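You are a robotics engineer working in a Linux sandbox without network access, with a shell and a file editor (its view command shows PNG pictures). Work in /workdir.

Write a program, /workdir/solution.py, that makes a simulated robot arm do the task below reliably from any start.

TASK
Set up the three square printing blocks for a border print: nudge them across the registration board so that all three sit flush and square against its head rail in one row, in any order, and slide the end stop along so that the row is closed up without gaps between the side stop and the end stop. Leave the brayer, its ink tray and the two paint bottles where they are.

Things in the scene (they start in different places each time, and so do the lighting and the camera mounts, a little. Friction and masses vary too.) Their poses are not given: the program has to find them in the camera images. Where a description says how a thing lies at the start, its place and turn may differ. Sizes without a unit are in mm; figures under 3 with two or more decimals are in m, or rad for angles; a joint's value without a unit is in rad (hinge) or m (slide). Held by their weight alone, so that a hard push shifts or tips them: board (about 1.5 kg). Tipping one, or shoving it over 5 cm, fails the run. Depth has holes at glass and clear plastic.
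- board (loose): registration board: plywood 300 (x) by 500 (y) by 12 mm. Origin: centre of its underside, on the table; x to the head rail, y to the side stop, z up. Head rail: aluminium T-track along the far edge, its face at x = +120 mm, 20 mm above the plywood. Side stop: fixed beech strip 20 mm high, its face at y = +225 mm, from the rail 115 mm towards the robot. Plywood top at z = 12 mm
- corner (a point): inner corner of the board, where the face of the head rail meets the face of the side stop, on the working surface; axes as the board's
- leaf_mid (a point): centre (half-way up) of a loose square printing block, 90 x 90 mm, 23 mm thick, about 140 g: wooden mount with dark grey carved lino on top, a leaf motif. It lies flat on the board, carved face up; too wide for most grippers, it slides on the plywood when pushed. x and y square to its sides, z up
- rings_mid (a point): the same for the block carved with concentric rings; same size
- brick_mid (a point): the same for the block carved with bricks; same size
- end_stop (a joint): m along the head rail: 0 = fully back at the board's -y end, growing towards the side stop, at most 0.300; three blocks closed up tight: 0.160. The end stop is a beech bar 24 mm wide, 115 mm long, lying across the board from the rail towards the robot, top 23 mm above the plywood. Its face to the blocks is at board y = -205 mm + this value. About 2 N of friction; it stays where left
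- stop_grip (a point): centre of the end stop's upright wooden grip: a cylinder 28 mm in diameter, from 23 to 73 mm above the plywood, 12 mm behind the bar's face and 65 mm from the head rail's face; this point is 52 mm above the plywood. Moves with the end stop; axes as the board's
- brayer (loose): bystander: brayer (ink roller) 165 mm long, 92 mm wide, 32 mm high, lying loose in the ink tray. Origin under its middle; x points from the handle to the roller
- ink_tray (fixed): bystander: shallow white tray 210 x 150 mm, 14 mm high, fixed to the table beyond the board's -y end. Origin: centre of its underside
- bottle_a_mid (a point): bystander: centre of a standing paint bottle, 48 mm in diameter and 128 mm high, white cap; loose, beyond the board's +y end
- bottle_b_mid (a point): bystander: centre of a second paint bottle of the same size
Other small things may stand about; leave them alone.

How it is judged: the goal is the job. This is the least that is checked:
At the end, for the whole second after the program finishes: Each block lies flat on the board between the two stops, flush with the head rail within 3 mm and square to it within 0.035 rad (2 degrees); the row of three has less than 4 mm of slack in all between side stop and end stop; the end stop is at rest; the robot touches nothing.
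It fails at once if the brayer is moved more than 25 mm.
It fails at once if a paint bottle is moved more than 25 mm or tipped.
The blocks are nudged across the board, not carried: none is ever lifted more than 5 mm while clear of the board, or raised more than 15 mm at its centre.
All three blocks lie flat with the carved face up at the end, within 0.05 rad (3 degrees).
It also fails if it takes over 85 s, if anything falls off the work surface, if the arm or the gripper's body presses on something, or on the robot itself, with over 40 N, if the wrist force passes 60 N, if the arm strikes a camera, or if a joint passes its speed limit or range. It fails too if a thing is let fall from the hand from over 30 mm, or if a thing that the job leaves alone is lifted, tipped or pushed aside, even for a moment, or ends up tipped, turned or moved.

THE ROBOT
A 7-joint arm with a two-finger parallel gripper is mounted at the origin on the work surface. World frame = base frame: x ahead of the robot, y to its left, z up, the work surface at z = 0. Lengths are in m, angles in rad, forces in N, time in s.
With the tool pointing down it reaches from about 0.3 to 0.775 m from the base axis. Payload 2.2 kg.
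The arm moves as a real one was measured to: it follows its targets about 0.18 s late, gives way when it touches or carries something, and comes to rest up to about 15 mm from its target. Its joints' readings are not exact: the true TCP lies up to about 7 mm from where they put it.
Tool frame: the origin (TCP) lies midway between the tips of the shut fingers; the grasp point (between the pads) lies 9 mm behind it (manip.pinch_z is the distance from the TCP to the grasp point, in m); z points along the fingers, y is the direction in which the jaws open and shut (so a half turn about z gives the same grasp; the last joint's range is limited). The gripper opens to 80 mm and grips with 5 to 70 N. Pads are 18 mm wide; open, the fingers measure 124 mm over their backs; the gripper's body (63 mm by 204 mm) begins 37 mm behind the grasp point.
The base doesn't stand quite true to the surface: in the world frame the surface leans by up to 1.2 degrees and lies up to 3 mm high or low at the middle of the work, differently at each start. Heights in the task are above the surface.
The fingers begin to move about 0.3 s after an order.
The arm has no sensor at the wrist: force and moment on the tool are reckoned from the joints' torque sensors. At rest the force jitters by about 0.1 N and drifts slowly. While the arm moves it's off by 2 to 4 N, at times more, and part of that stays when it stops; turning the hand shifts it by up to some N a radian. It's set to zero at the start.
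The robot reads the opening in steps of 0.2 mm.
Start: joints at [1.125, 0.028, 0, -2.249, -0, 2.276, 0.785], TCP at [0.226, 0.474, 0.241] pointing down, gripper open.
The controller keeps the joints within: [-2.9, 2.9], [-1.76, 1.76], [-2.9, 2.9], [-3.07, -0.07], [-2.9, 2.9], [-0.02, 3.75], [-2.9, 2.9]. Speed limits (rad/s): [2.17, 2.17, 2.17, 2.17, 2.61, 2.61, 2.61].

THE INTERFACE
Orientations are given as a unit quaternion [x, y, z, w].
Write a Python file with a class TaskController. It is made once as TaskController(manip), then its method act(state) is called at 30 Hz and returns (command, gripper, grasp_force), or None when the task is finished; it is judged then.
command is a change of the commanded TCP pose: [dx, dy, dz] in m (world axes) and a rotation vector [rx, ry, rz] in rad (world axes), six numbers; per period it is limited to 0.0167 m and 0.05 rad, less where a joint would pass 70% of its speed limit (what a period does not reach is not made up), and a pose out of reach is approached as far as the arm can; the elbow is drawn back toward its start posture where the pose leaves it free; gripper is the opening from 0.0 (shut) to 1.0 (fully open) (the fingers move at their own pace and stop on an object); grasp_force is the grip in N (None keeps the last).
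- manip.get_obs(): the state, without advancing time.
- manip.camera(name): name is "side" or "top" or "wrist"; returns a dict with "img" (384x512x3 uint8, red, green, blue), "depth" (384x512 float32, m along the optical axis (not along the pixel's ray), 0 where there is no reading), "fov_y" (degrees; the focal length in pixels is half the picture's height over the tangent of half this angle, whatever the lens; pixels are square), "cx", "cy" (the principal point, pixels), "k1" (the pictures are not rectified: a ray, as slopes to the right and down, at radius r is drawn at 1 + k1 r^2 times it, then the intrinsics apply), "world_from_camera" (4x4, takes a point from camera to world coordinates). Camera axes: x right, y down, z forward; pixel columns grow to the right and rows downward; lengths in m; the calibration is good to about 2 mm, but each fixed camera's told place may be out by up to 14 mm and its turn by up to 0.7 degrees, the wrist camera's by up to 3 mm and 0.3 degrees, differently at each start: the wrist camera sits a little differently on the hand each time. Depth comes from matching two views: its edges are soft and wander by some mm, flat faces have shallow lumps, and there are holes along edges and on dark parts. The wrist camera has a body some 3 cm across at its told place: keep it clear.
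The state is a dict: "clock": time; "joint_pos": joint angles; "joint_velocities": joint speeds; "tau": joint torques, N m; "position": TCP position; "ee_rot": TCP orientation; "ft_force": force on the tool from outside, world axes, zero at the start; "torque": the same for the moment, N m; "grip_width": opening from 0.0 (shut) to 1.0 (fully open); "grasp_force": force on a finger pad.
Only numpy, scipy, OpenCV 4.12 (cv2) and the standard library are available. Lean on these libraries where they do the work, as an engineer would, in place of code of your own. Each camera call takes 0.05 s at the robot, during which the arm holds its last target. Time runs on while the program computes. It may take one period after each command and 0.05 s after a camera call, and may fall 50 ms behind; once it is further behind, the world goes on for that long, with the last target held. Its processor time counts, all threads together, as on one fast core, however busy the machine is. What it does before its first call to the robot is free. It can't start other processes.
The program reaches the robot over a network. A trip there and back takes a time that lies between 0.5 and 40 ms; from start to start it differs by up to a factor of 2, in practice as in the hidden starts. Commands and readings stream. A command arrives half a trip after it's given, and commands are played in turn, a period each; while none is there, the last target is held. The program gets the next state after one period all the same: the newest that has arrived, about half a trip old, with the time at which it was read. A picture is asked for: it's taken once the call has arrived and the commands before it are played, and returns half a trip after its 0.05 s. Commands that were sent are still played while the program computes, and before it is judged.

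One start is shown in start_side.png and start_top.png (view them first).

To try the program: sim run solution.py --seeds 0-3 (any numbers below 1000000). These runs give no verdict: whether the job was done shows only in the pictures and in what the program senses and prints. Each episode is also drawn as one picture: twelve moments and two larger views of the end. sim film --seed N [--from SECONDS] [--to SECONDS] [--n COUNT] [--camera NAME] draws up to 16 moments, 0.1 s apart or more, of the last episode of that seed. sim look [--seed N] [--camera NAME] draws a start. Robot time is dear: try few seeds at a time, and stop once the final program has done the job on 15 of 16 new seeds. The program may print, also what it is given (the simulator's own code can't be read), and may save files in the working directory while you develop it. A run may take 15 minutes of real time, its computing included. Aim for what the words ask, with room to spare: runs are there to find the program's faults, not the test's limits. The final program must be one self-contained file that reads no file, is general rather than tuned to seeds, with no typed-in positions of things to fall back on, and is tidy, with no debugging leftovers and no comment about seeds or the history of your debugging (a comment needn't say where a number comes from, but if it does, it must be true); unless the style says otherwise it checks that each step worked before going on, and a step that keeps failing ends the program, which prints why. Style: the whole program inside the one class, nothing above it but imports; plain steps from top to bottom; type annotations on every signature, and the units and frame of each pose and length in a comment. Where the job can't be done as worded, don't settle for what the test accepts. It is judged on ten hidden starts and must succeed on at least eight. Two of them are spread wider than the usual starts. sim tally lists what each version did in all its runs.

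View /workdir/start_side.png

View /workdir/start_top.png

```bash
cd /workdir; ls -la; sim --help; sim run --help; sim look --help; sim film --help; nproc; python3 -c "import sys,numpy,scipy,cv2;print(sys.version,numpy.__version__,scipy.__version__)"
```

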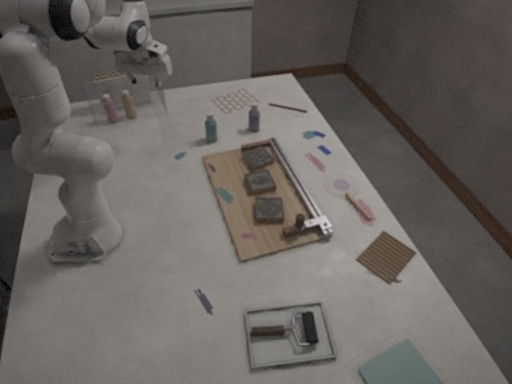

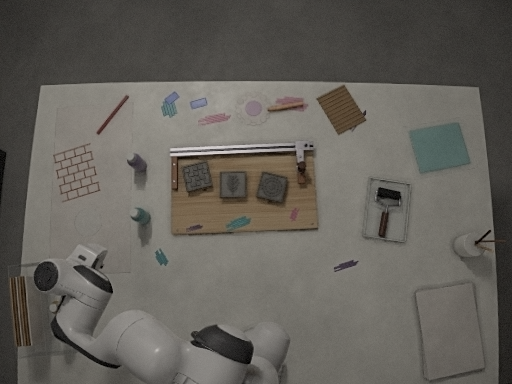

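```text
total 520
drwxr-xr-x  3 agent agent   4096 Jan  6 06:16 .
drwxr-xr-x 23 root  root    4096 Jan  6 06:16 ..
drwxr-xr-x  2 agent agent   4096 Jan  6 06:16 pics
-rw-r--r--  1 agent agent 258496 Jan  1  1970 start_side.png
-rw-r--r--  1 agent agent 256082 Jan  1  1970 start_top.png
usage: sim [-h] {run,look,film,tally} ...

positional arguments:
  {run,look,film,tally}

options:
  -h, --help            show this help message and exit
usage: sim run [-h] [--seeds SEEDS] [--film] program

positional arguments:
  program

options:
  -h, --help     show this help message and exit
  --seeds SEEDS
  --film
usage: sim look [-h] [--seed SEED] [--camera CAMERA]

options:
  -h, --help       show this help message and exit
  --seed SEED
  --camera CAMERA
usage: sim film [-h] [--seed SEED] [--from START] [--to STOP] [--n N]
                [--camera CAMERA]

options:
  -h, --help       show this help message and exit
  --seed SEED
  --from START
  --to STOP
  --n N
  --camera CAMERA
4
3.13.15 (main, Aug  5 2026, 12:25:43) [GCC 15.3.0] 2.3.5 1.16.1
```

```bash
cd /workdir; for s in 1 2 3 4 5 6 7 8 9 10 11 12; do sim look --seed $s --camera top; done; ls pics; sim tally
```

```text
picture: /workdir/pics/look_1.png
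picture: /workdir/pics/look_2.png
picture: /workdir/pics/look_3.png
picture: /workdir/pics/look_4.png
picture: /workdir/pics/look_5.png
picture: /workdir/pics/look_6.png
picture: /workdir/pics/look_7.png
picture: /workdir/pics/look_8.png
picture: /workdir/pics/look_9.png
picture: /workdir/pics/look_10.png
picture: /workdir/pics/look_11.png
picture: /workdir/pics/look_12.png
look_1.png
look_10.png
look_11.png
look_12.png
look_2.png
look_3.png
look_4.png
look_5.png
look_6.png
look_7.png
look_8.png
look_9.png
no runs yet
```

```bash
cd /workdir; python3 -c "
import cv2,numpy as np
ims=[cv2.imread(f'pics/look_{i}.png') for i in range(1,13)]
print(ims[0].shape)
ims=[cv2.resize(i[80:280,110:410],None,fx=1.7,fy=1.7,interpolation=cv2.INTER_CUBIC) for i in ims]
cv2.imwrite('m.png',np.vstack([np.hstack(ims[k*3:k*3+3]) for k in range(4)]))"
```

View /workdir/m.png

```text
(384, 512, 3)
```

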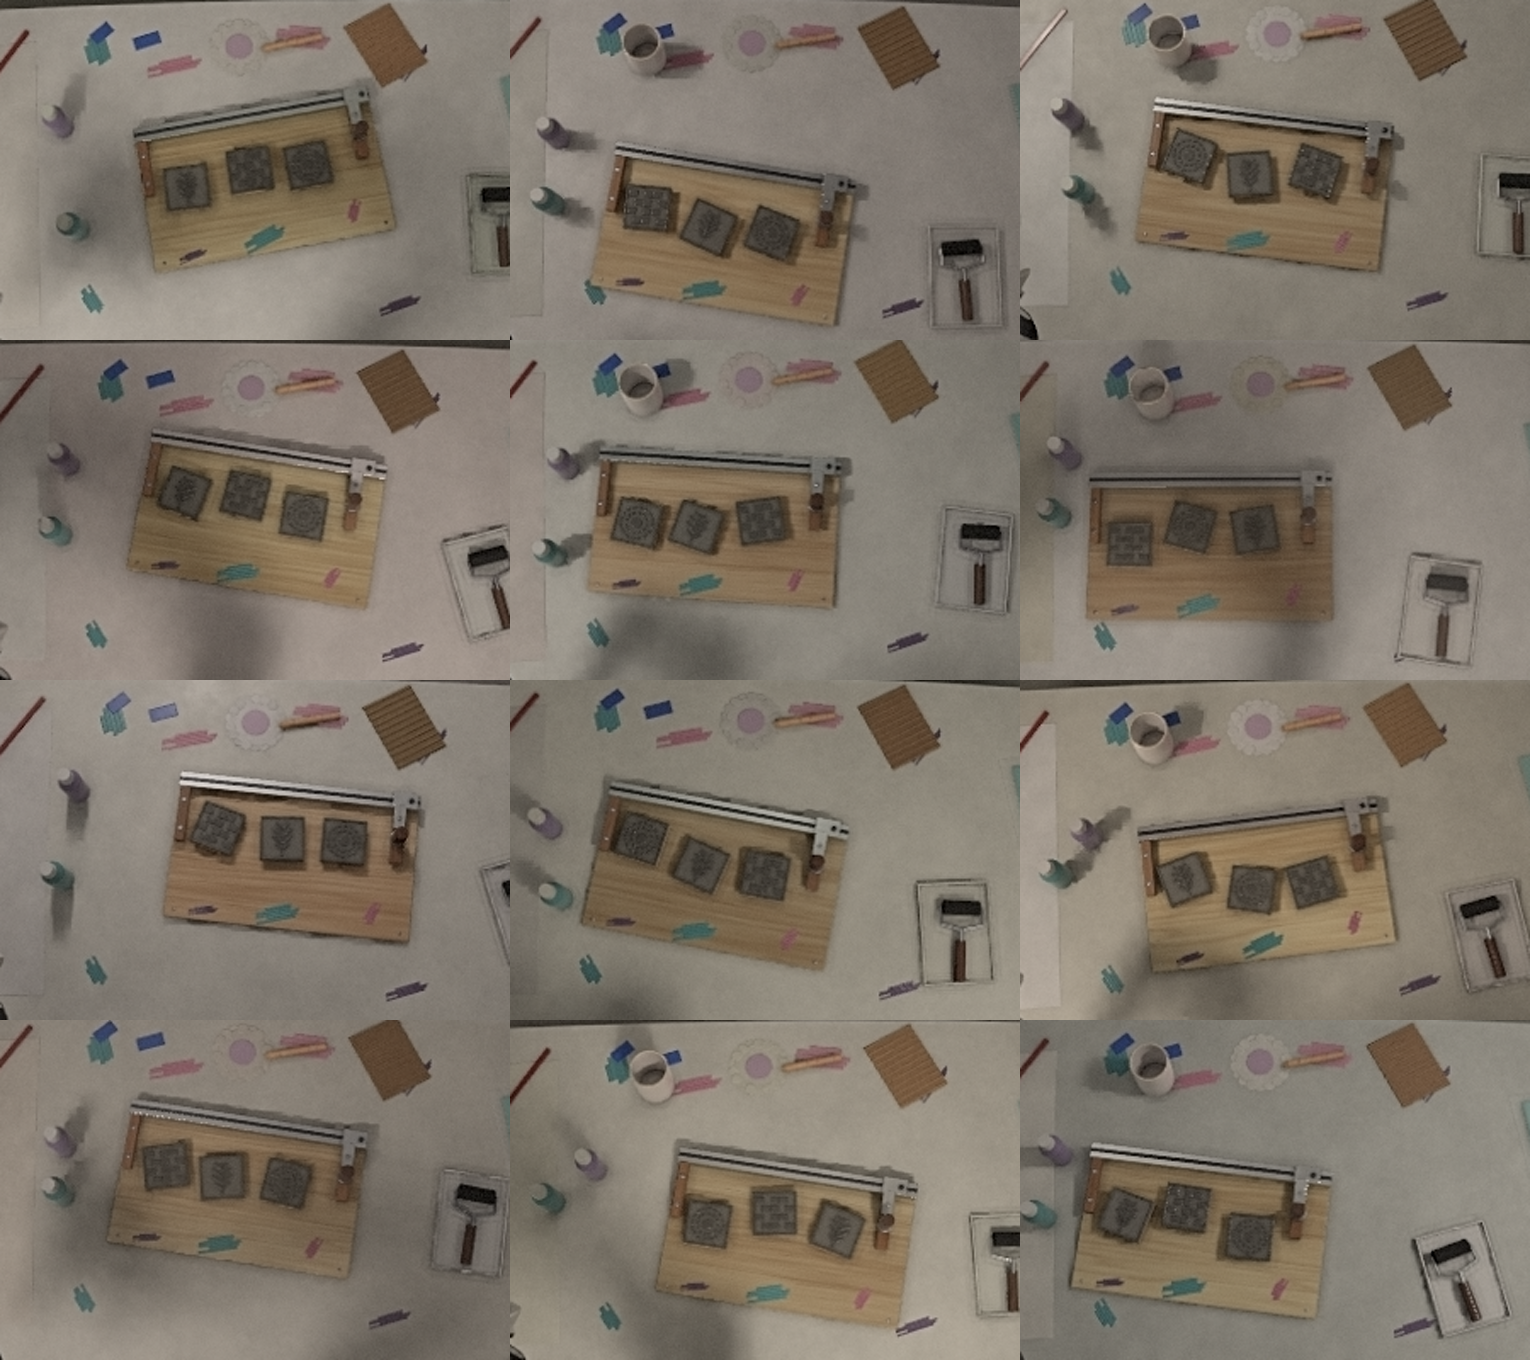

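```bash
cd /workdir; mkdir -p data; cat > probe.py <<'E'
import numpy as np, pickle, time
from scipy.spatial.transform import Rotation as R
class TaskController:
    def __init__(s, manip):
        s.m=manip; s.g=s.run(); s.log=[]; s.shots=[]; s.grip=0.0
    def act(s, st):
        s.st=st
        if not s.log: s.p=np.array(st['position']); s.r=R.from_quat(st['ee_rot']); print(st, s.m.pinch_z)
        s.log.append((dict(st), s.p.copy(), s.r.as_quat()))
        c=next(s.g,None)
        if c is None:
            pickle.dump((s.log,s.shots),open(f'data/probe_{int(time.time())}.pkl','wb')); return None
        return c,s.grip,20.
    def move(s,p,r,T,hold=25):
        p0=s.p.copy(); r0=s.r; rv=(r*r0.inv()).as_rotvec(); n=int(T*30)
        for i in range(1,n+1):
            u=i/n; u=u*u*(3-2*u)
            pn=p0+u*(np.array(p)-p0); rn=R.from_rotvec(u*rv)*r0
            c=np.r_[pn-s.p,(rn*s.r.inv()).as_rotvec()]; s.p=pn; s.r=rn
            yield c
        for i in range(hold): yield np.zeros(6)
        print(s.st['clock'],'err',(s.st['position']-s.p)*1000,np.degrees((R.from_quat(s.st['ee_rot'])*s.r.inv()).as_rotvec()),s.st['ft_force'],s.st['joint_pos'])
    def snap(s,*names):
        for n in names: s.shots.append((n,dict(s.st),s.m.camera(n)))
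    def run(s):
        s.snap('top','side','wrist')
        D=R.from_euler('x',np.pi)
        yield from s.move([.45,0,.30],D,3); s.snap('wrist','top','side')
        yield from s.move([.45,.1,.2],D,1.5); s.snap('wrist')
        yield from s.move([.45,-.1,.2],D,1.5); s.snap('wrist')
        yield from s.move([.42,0,.1],D,1.5); s.snap('wrist')
        yield from s.move([.45,0,.1],D,2); s.snap('wrist')
        yield from s.move([.45,0.03,.1],D,2); s.snap('wrist')
E
sim run probe.py --seeds 0; ls data
```

```text
seed 0: ran (18.44 s)
  peaks (forces smoothed over 0.04 s; joint_speed as a share of its limit): {'wrist_N': 0.79, 'joint_speed': 0.2}
  printed:
    {'clock': 0.0, 'joint_pos': array([ 1.12489512e+00,  2.66825606e-02,  1.09456715e-04, -2.24793082e+00,
           -9.39666342e-08,  2.27616282e+00,  7.85409340e-01]), 'joint_velocities': array([-0.00184711,  0.00017963, -0.00141367,  0.00032311,  0.00103767,
            0.0028989 ,  0.00017908]), 'tau': array([ -0.1705666 , -29.12354292,  -0.11035853,  20.59234323,
             0.47265506,   2.19610385,   0.22083491]), 'position': array([0.22653012, 0.47403654, 0.24202038]), 'ee_rot': array([ 8.45926309e-01,  5.33299240e-01,  6.54592512e-04, -4.14371253e-04]), 'ft_force': array([0., 0., 0.]), 'torque': array([-0.00156379, -0.00101152, -0.00235219]), 'grasp_force': 0.0, 'grip_width': 1.0002484472049689} 0.0088
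    4.0 err [-2.77887118 -1.04909373 -1.11996531] [-0.93410568 -0.74643186 -0.32765643] [ 3.22160717 -4.52203946 -0.99760014] [ 0.26285895 -0.29380283 -0.24934215 -2.43745172 -0.10626495  2.16225896
      0.87330307]
    6.5083 err [ 2.68969435 -4.43258204  2.50318427] [-1.00919103  0.4361365   1.05868667] [ 6.00721409 -4.903404   -0.88117579] [ 0.24913203 -0.07142234 -0.03704057 -2.48387717 -0.0272221   2.40131193
      0.99932004]
    8.9 err [-1.00198438  2.18977027 -2.12268024] [-0.19454444  0.71284234 -1.37592527] [ 4.8328661  -5.52408642 -0.05097292] [-0.0424941  -0.07143194 -0.1713     -2.49718622 -0.02707076  2.41510182
      0.61645742]
    11.2917 err [ 3.0491109  -4.46219529  2.14574941] [-0.56634241  0.58470743  1.06029967] [ 5.50243135 -5.80214221  0.13765787] [-0.00646038  0.08199105 -0.00341386 -2.64815478 -0.02394641  2.72002387
      0.77892642]
    14.1917 err [-4.27720289 -4.69379387  1.92293918] [-0.59115082 -0.44204265  1.05613619] [ 2.71823508 -5.6375204  -0.49113052] [-0.0064514   0.12775876 -0.00341354 -2.58739031 -0.02394547  2.72295226
      0.77896808]
    17.0833 err [-3.92831947 -4.76189046  1.894408  ] [-0.42999848 -0.51559633  0.970077  ] [ 4.97515591 -5.43687502 -0.2537461 ] [ 0.04217842  0.1299205   0.01398733 -2.58451418 -0.02395193  2.72294749
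      0.84634797]
seed 0 drawn, picture: /workdir/pics/film_1_0.png
1 run
probe_1799216385.pkl
```

```bash
cd /workdir; cat > v.py <<'E'
import pickle,glob,cv2,numpy as np
np.set_printoptions(precision=4,suppress=True,linewidth=150)
log,shots=pickle.load(open(sorted(glob.glob('data/probe*'))[-1],'rb'))
ims=[]
from scipy.spatial.transform import Rotation as R
for n,st,c in shots:
    print(n,{k:v for k,v in c.items() if k not in('img','depth','world_from_camera')})
    T=c['world_from_camera']
    if n=='wrist':
        H=np.eye(4);H[:3,:3]=R.from_quat(st['ee_rot']).as_matrix();H[:3,3]=st['position'];print(np.linalg.inv(H)@T)
    else: print(T)
    d=c['depth'];f=192/np.tan(np.radians(c['fov_y'])/2)
    v,u=np.mgrid[:384,:512];x=(u-c['cx'])/f;y=(v-c['cy'])/f
    a,b=x,y
    for _ in range(8):
        s=1+c['k1']*(a*a+b*b);a,b=x/s,y/s
    P=np.dstack([a*d,b*d,d])@T[:3,:3].T+T[:3,3]
    z=cv2.applyColorMap(np.clip((P[...,2]+.015)/.07*255,0,255).astype('u1'),cv2.COLORMAP_TURBO);z[d==0]=0
    ims.append(np.hstack([c['img'][...,::-1],z]))
cv2.imwrite('m.png',np.vstack([np.hstack([ims[i],ims[j]]) for i,j in[(0,1),(3,4),(6,7),(8,2)]]))
E
python3 v.py
```

View /workdir/m.png

```text
top {'fov_y': 47.76982488925885, 'cx': 262.1096894108968, 'cy': 193.35836157194518, 'k1': -0.16173690099964436}
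[[-0.013  -0.9856  0.1685  0.2639]
 [-0.9999  0.0146  0.0084 -0.0365]
 [-0.0107 -0.1684 -0.9857  1.4873]
 [ 0.      0.      0.      1.    ]]
side {'fov_y': 55.933180523808, 'cx': 251.0190148132012, 'cy': 194.01691495454932, 'k1': -0.0657155178050542}
[[ 0.9611 -0.2003  0.1903  0.2835]
 [-0.2762 -0.6849  0.6742 -0.7882]
 [-0.0047 -0.7005 -0.7136  0.8777]
 [ 0.      0.      0.      1.    ]]
wrist {'fov_y': 63.81571802834138, 'cx': 258.5694487751363, 'cy': 190.1623282465659, 'k1': 0.02372429285869653}
[[ 0.     -0.9463 -0.3233  0.07  ]
 [ 1.     -0.      0.0001  0.0141]
 [-0.0001 -0.3233  0.9463 -0.092 ]
 [ 0.      0.      0.      1.    ]]
wrist {'fov_y': 63.81571802834138, 'cx': 258.5694487751363, 'cy': 190.1623282465659, 'k1': 0.02372429285869653}
[[-0.0002 -0.9463 -0.3233  0.07  ]
 [ 1.     -0.0002  0.0001  0.0141]
 [-0.0001 -0.3233  0.9463 -0.092 ]
 [ 0.      0.      0.      1.    ]]
top {'fov_y': 47.76982488925885, 'cx': 262.1096894108968, 'cy': 193.35836157194518, 'k1': -0.16173690099964436}
[[-0.013  -0.9856  0.1685  0.2639]
 [-0.9999  0.0146  0.0084 -0.0365]
 [-0.0107 -0.1684 -0.9857  1.4873]
 [ 0.      0.      0.      1.    ]]
side {'fov_y': 55.933180523808, 'cx': 251.0190148132012, 'cy': 194.01691495454932, 'k1': -0.0657155178050542}
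[[ 0.9611 -0.2003  0.1903  0.2835]
 [-0.2762 -0.6849  0.6742 -0.7882]
 [-0.0047 -0.7005 -0.7136  0.8777]
 [ 0.      0.      0.      1.    ]]
wrist {'fov_y': 63.81571802834138, 'cx': 258.5694487751363, 'cy': 190.1623282465659, 'k1': 0.02372429285869653}
[[ 0.     -0.9463 -0.3233  0.07  ]
 [ 1.      0.      0.0001  0.0141]
 [-0.0001 -0.3233  0.9463 -0.092 ]
 [ 0.      0.      0.      1.    ]]
wrist {'fov_y': 63.81571802834138, 'cx': 258.5694487751363, 'cy': 190.1623282465659, 'k1': 0.02372429285869653}
[[ 0.     -0.9463 -0.3233  0.07  ]
 [ 1.     -0.      0.0001  0.0141]
 [-0.0001 -0.3233  0.9463 -0.092 ]
 [ 0.      0.      0.      1.    ]]
wrist {'fov_y': 63.81571802834138, 'cx': 258.5694487751363, 'cy': 190.1623282465659, 'k1': 0.02372429285869653}
[[ 0.     -0.9463 -0.3233  0.07  ]
 [ 1.     -0.      0.0001  0.0141]
 [-0.0001 -0.3233  0.9463 -0.092 ]
 [ 0.      0.      0.      1.    ]]
wrist {'fov_y': 63.81571802834138, 'cx': 258.5694487751363, 'cy': 190.1623282465659, 'k1': 0.02372429285869653}
[[ 0.     -0.9463 -0.3233  0.07  ]
 [ 1.     -0.      0.0001  0.0141]
 [-0.0001 -0.3233  0.9463 -0.092 ]
 [ 0.      0.      0.      1.    ]]
wrist {'fov_y': 63.81571802834138, 'cx': 258.5694487751363, 'cy': 190.1623282465659, 'k1': 0.02372429285869653}
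[[ 0.     -0.9463 -0.3233  0.07  ]
 [ 1.      0.      0.0001  0.0141]
 [-0.0001 -0.3233  0.9463 -0.092 ]
 [ 0.      0.      0.      1.    ]]
```

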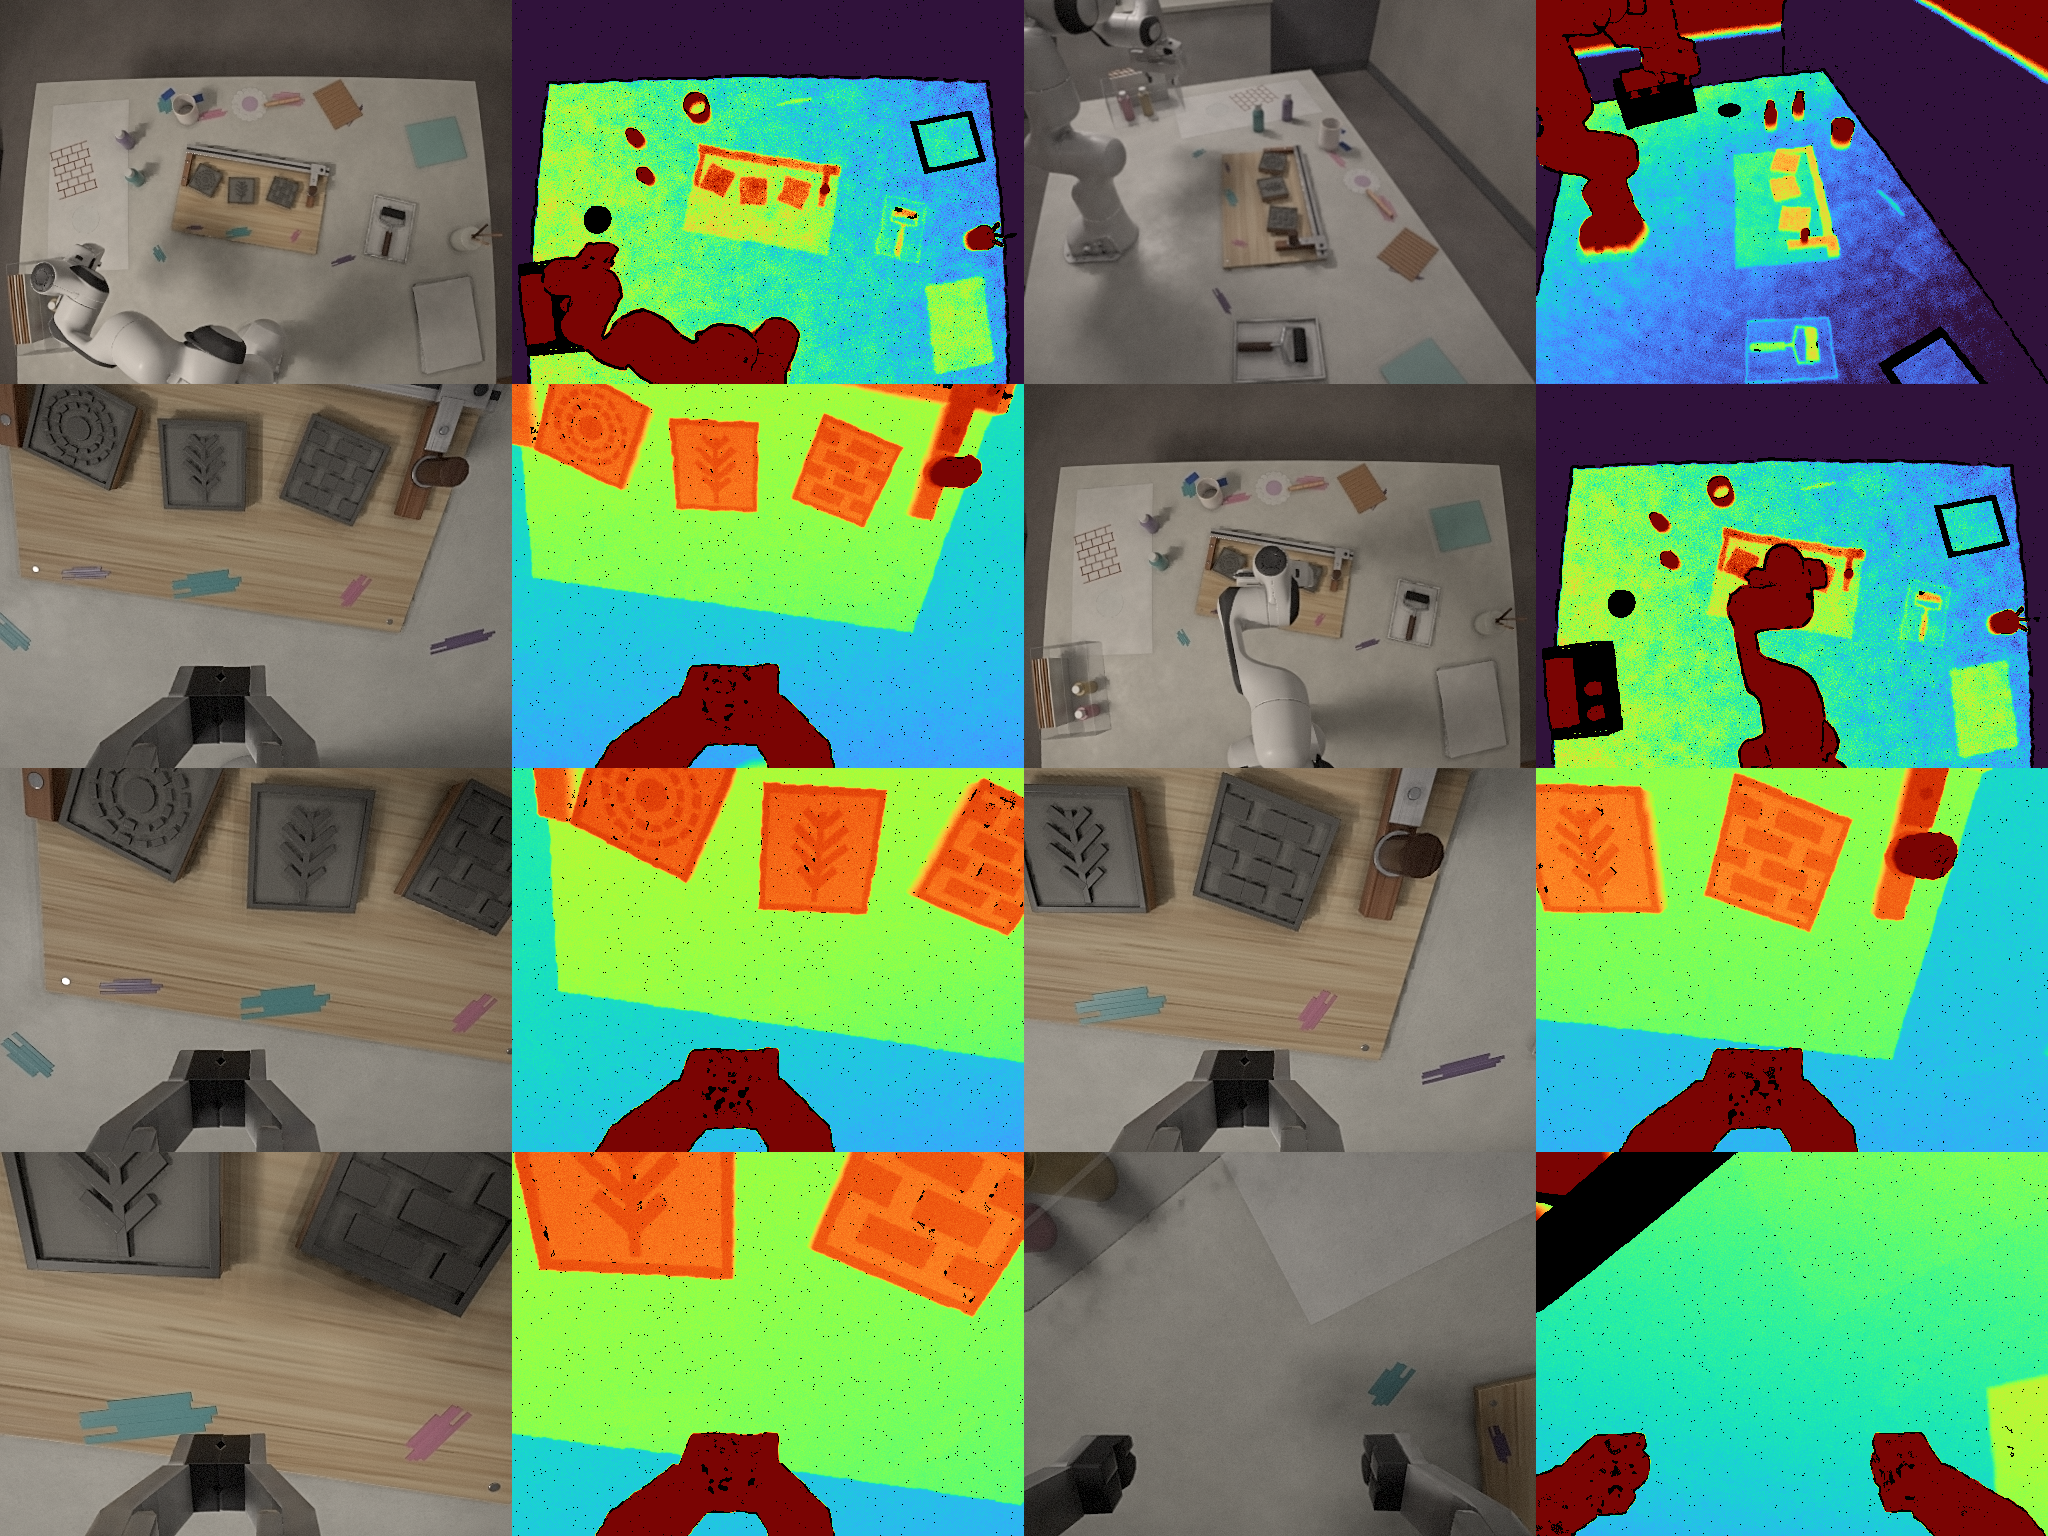

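```bash
cd /workdir; python3 -c "import matplotlib;print(matplotlib.__version__)"; cat > v2.py <<'E'
import pickle,glob,cv2,numpy as np
np.set_printoptions(precision=2,suppress=True,linewidth=170)
log,shots=pickle.load(open(sorted(glob.glob('data/probe*'))[-1],'rb'))
from scipy.spatial.transform import Rotation as R
for st,p,q in log[310::4]:
    print(f"{st['clock']:.2f}",p*1e3,st['position']*1e3,st['ft_force'],st['torque'])
for k in (3,7,8,9,2):
    n,st,c=shots[k]
    T=c['world_from_camera'];H=np.eye(4);H[:3,:3]=R.from_quat(st['ee_rot']).as_matrix();H[:3,3]=st['position'];T=np.linalg.inv(H)@T
    d=c['depth'];f=192/np.tan(np.radians(c['fov_y'])/2)
    v,u=np.mgrid[:384,:512];x=(u-c['cx'])/f;y=(v-c['cy'])/f
    a,b=x,y
    for _ in range(8):
        s=1+c['k1']*(a*a+b*b);a,b=x/s,y/s
    P=(np.dstack([a*d,b*d,d])@T[:3,:3].T+T[:3,3])[d>0]*1e3
    P=P[P[:,2]<10]
    print(k)
    for z in range(-30,6,3):
        Q=P[(P[:,2]>z)&(P[:,2]<z+3)]
        if len(Q)>5: print(z,len(Q),np.percentile(Q[:,0],[2,50,98]),np.percentile(Q[:,1],[1,50,99]))
E
python3 v2.py
```

```text
10.79 [420.   0. 100.] [422.99  -4.46 102.12] [ 5.76 -5.73  0.64] [-0.92 -1.02 -0.32]
10.93 [420.   0. 100.] [423.04  -4.47 102.14] [ 5.65 -5.46  0.66] [-0.88 -1.01 -0.31]
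11.06 [420.   0. 100.] [423.05  -4.46 102.14] [ 5.94 -5.71  0.57] [-0.91 -1.04 -0.32]
11.19 [420.   0. 100.] [423.05  -4.46 102.15] [ 5.65 -5.64  0.35] [-0.93 -1.   -0.32]
11.39 [420.02   0.   100.  ] [423.05  -4.46 102.14] [ 5.5  -5.66  0.34] [-0.93 -0.97 -0.3 ]
11.53 [420.59   0.   100.  ] [423.05  -4.46 102.14] [ 5.5  -5.62  0.23] [-0.92 -0.96 -0.3 ]
11.66 [421.82   0.   100.  ] [423.09  -4.46 102.16] [ 5.46 -5.55  0.36] [-0.9  -0.96 -0.3 ]
11.79 [423.61   0.   100.  ] [423.17  -4.46 102.18] [ 5.98 -5.6  -0.09] [-0.93 -1.03 -0.32]
11.93 [425.86   0.   100.  ] [423.3   -4.46 102.24] [ 6.36 -5.5  -0.07] [-0.92 -1.13 -0.35]
12.06 [428.45   0.   100.  ] [423.46  -4.46 102.31] [ 6.42 -5.7  -0.75] [-0.99 -1.1  -0.34]
12.19 [431.28   0.   100.  ] [423.67  -4.45 102.38] [ 6.43 -5.69 -1.1 ] [-1.   -1.12 -0.35]
12.32 [434.25   0.   100.  ] [424.61  -4.47 102.72] [ 4.63 -3.88 -0.44] [-0.66 -0.82 -0.26]
12.46 [437.24   0.   100.  ] [427.07  -4.48 103.17] [ 4.57 -4.99 -1.27] [-0.89 -0.8  -0.27]
12.59 [440.15   0.   100.  ] [430.15  -4.52 103.29] [ 5.93 -4.01 -0.79] [-0.7  -1.03 -0.31]
12.72 [442.88   0.   100.  ] [433.3   -4.56 103.14] [ 5.39 -4.6  -0.95] [-0.83 -0.93 -0.31]
12.86 [445.31   0.   100.  ] [436.33  -4.59 102.91] [ 5.99 -5.35 -0.34] [-0.9  -1.04 -0.34]
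12.99 [447.34   0.   100.  ] [439.13  -4.62 102.7 ] [ 5.55 -6.47 -0.59] [-1.1  -0.94 -0.32]
13.12 [448.87   0.   100.  ] [441.56  -4.65 102.53] [ 5.4  -5.45  0.12] [-0.9  -0.93 -0.31]
13.26 [449.78   0.   100.  ] [443.52  -4.67 102.36] [ 4.42 -6.46 -1.37] [-1.14 -0.72 -0.27]
13.39 [450.   0. 100.] [444.86  -4.69 102.19] [ 3.3  -6.39 -0.29] [-1.08 -0.53 -0.22]
13.53 [450.   0. 100.] [445.52  -4.69 102.02] [ 2.22 -4.93 -0.1 ] [-0.81 -0.36 -0.16]
13.66 [450.   0. 100.] [445.7   -4.7  101.93] [ 2.69 -5.76 -0.58] [-0.98 -0.45 -0.18]
13.79 [450.   0. 100.] [445.72  -4.69 101.92] [ 2.73 -5.65 -0.65] [-0.97 -0.48 -0.19]
13.93 [450.   0. 100.] [445.73  -4.69 101.93] [ 2.79 -5.64 -0.44] [-0.95 -0.46 -0.2 ]
14.06 [450.   0. 100.] [445.72  -4.69 101.92] [ 2.65 -5.52 -0.51] [-0.94 -0.45 -0.19]
14.19 [450.   0. 100.] [445.72  -4.69 101.92] [ 2.72 -5.64 -0.49] [-0.95 -0.46 -0.19]
14.38 [450.     0.38 100.  ] [445.72  -4.7  101.93] [ 2.63 -5.6  -0.6 ] [-0.95 -0.44 -0.19]
14.52 [450.     1.46 100.  ] [445.72  -4.68 101.93] [ 2.58 -5.69 -0.42] [-0.97 -0.44 -0.18]
14.65 [450.     3.12 100.  ] [445.73  -4.32 101.93] [ 3.22 -5.95 -1.52] [-1.05 -0.53 -0.21]
14.78 [450.     5.26 100.  ] [445.75  -3.   101.93] [ 4.21 -5.49 -1.49] [-0.98 -0.7  -0.26]
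14.92 [450.     7.78 100.  ] [445.77  -0.9  101.93] [ 5.64 -6.86 -1.46] [-1.2  -0.94 -0.33]
15.05 [450.    10.56 100.  ] [445.79   1.62 101.95] [ 4.72 -6.69 -0.05] [-1.12 -0.79 -0.29]
15.18 [450.   13.5 100. ] [445.81   4.39 101.97] [ 4.1  -6.61 -0.02] [-1.12 -0.71 -0.27]
15.32 [450.   16.5 100. ] [445.84   7.3  101.98] [ 5.51 -7.12 -0.36] [-1.2  -0.93 -0.33]
15.45 [450.    19.44 100.  ] [445.86  10.31 101.97] [ 4.85 -6.15 -1.65] [-1.11 -0.8  -0.29]
15.58 [450.    22.22 100.  ] [445.9   13.29 101.97] [ 6.13 -7.32 -1.69] [-1.3  -1.02 -0.37]
15.72 [450.    24.74 100.  ] [445.93  16.15 101.96] [ 7.99 -4.74 -0.97] [-0.84 -1.34 -0.43]
15.85 [450.    26.88 100.  ] [445.97  18.76 101.95] [ 4.33 -5.66 -1.06] [-1.01 -0.73 -0.27]
15.98 [450.    28.54 100.  ] [446.    21.03 101.94] [ 5.16 -3.47 -1.52] [-0.65 -0.85 -0.28]
16.12 [450.    29.62 100.  ] [446.03  22.83 101.93] [ 4.68 -4.41 -0.95] [-0.77 -0.79 -0.27]
16.25 [450.  30. 100.] [446.06  24.09 101.92] [ 5.03 -5.28 -0.03] [-0.88 -0.85 -0.3 ]
16.38 [450.  30. 100.] [446.07  24.75 101.9 ] [ 3.93 -5.3  -0.18] [-0.9  -0.67 -0.25]
16.52 [450.  30. 100.] [446.08  24.93 101.9 ] [ 4.55 -5.25 -0.46] [-0.91 -0.78 -0.27]
16.65 [450.  30. 100.] [446.09  24.95 101.9 ] [ 4.53 -5.07 -0.58] [-0.87 -0.78 -0.28]
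16.78 [450.  30. 100.] [446.08  25.01 101.89] [ 4.55 -5.22 -0.97] [-0.91 -0.77 -0.27]
16.92 [450.  30. 100.] [446.09  25.11 101.9 ] [ 5.01 -5.45 -0.77] [-0.95 -0.85 -0.3 ]
17.05 [450.  30. 100.] [446.07  25.22 101.89] [ 4.99 -5.58 -0.51] [-0.95 -0.84 -0.3 ]
3
-30 1106 [-6.73  6.83  9.39] [-19.42 -11.12  23.13]
-27 1194 [-8.74  5.2   9.14] [-20.08  -9.47  21.39]
-24 1134 [-9.41  3.71  8.86] [-17.02  -7.45  19.7 ]
-21 2706 [-9.34  0.57  8.36] [-13.41   0.79  16.18]
-18 1127 [-10.45   7.16   8.53] [-12.18   3.    15.4 ]
-15 579 [-14.58   7.7    8.52] [-14.39   1.77  15.75]
-12 501 [-19.32   7.61   8.5 ] [-18.93   3.16  15.8 ]
-9 501 [-19.8    7.6    8.44] [-16.23   1.49  15.87]
-6 202 [-16.51   7.35   8.09] [-16.05   1.9   22.65]
-3 26 [-20.49   4.72   6.33] [-27.07  -2.29  19.95]
0 30 [-34.73   1.67   4.36] [-39.34   3.37  30.4 ]
3 31 [-31.73   0.63   2.27] [-43.61  -7.15  20.65]
7
-30 1120 [-6.84  7.07  9.55] [-21.8  -11.15  23.24]
-27 1179 [-8.81  4.75  9.17] [-19.42  -9.56  21.73]
-24 1148 [-9.11  3.93  8.83] [-17.39  -7.55  19.91]
-21 2545 [-9.37  0.78  8.44] [-13.36   0.72  16.48]
-18 1001 [-10.42   7.09   8.53] [-11.85   2.46  15.4 ]
-15 584 [-13.09   7.72   8.58] [-17.27   1.83  18.97]
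-12 533 [-18.15   7.62   8.39] [-14.01   1.48  16.03]
-9 512 [-19.45   7.52   8.33] [-14.63   1.88  21.14]
-6 230 [-24.2    7.32   8.1 ] [-26.04   0.91  16.26]
-3 37 [-29.1    4.79   6.37] [-24.64   3.79  15.84]
0 28 [-33.31   2.6    4.41] [-38.28  -7.15  20.98]
3 23 [-34.08   0.62   1.95] [-28.4   -1.33  16.47]
8
-30 1132 [-6.72  6.64  9.5 ] [-20.82 -11.17  23.32]
-27 1163 [-9.13  4.87  9.15] [-17.68  -9.43  21.08]
-24 1170 [-9.39  3.9   8.86] [-16.    -7.56  20.07]
-21 2623 [-9.31  0.68  8.38] [-13.49   1.16  16.68]
-18 1173 [-12.13   7.16   8.52] [-13.19   2.38  15.78]
-15 593 [-15.58   7.75   8.62] [-13.72   2.15  21.7 ]
-12 512 [-18.05   7.63   8.49] [-12.61   1.41  15.78]
-9 516 [-21.06   7.54   8.43] [-17.95   1.07  15.85]
-6 212 [-18.22   7.32   8.1 ] [-18.39   1.24  16.21]
-3 59 [-36.54   5.1    6.27] [-24.43   5.6   18.64]
0 25 [-42.52  -0.19   4.14] [-20.5   -4.09  16.71]
3 38 [-45.58   0.5    2.45] [-48.6   -7.56  16.74]
9
-30 1098 [-7.21  6.77  9.48] [-20.76 -11.18  23.35]
-27 1164 [-8.86  5.32  9.05] [-18.31  -9.47  21.05]
-24 1178 [-9.36  3.6   8.81] [-20.28  -7.7   20.14]
-21 2656 [-9.2   0.52  8.39] [-12.42   0.95  17.05]
-18 1153 [-10.33   7.22   8.5 ] [-15.27   2.39  15.53]
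-15 623 [-15.24   7.72   8.58] [-14.07   2.44  16.96]
-12 535 [-18.46   7.6    8.42] [-14.76   0.57  15.79]
-9 508 [-5.88  7.55  8.33] [-24.27   1.98  20.1 ]
-6 226 [-21.7    7.29   7.98] [-18.4    2.15  21.39]
-3 38 [-20.77   4.75   6.45] [-32.29   2.71  22.72]
0 49 [-30.44   2.71   4.41] [-44.04  -5.97  19.25]
3 33 [-36.52   1.31   2.41] [-33.67   8.27  30.76]
2
-30 1580 [-7.36  2.33  9.44] [-52.83  54.85  63.61]
-27 1871 [-9.35  2.14  9.07] [-53.47 -48.21  60.92]
-24 1759 [-9.66  1.66  8.8 ] [-54.2  -46.95  59.63]
-21 3123 [-9.44  0.78  8.33] [-51.69 -39.77  56.58]
-18 1563 [-11.23   4.64   8.41] [-52.19  42.16  55.69]
-15 935 [-12.15   7.25   8.58] [-54.78 -38.01  62.23]
-12 745 [-17.6    7.3    8.52] [-54.92 -38.49  58.9 ]
-9 1046 [-16.1    5.93   8.42] [-52.55 -37.79  56.82]
-6 541 [-15.61   5.06   8.03] [-59.04 -37.8   57.1 ]
-3 139 [-23.3   -1.29   6.2 ] [-56.89 -38.1   72.25]
0 52 [-41.08  -7.31   4.06] [-71.6  -40.08  81.1 ]
3 42 [-44.65 -10.16   1.93] [-75.32  43.64  98.18]
Traceback (most recent call last):
  File "<string>", line 1, in <module>
    import matplotlib;print(matplotlib.__version__)
    ^^^^^^^^^^^^^^^^^
ModuleNotFoundError: No module named 'matplotlib'
```

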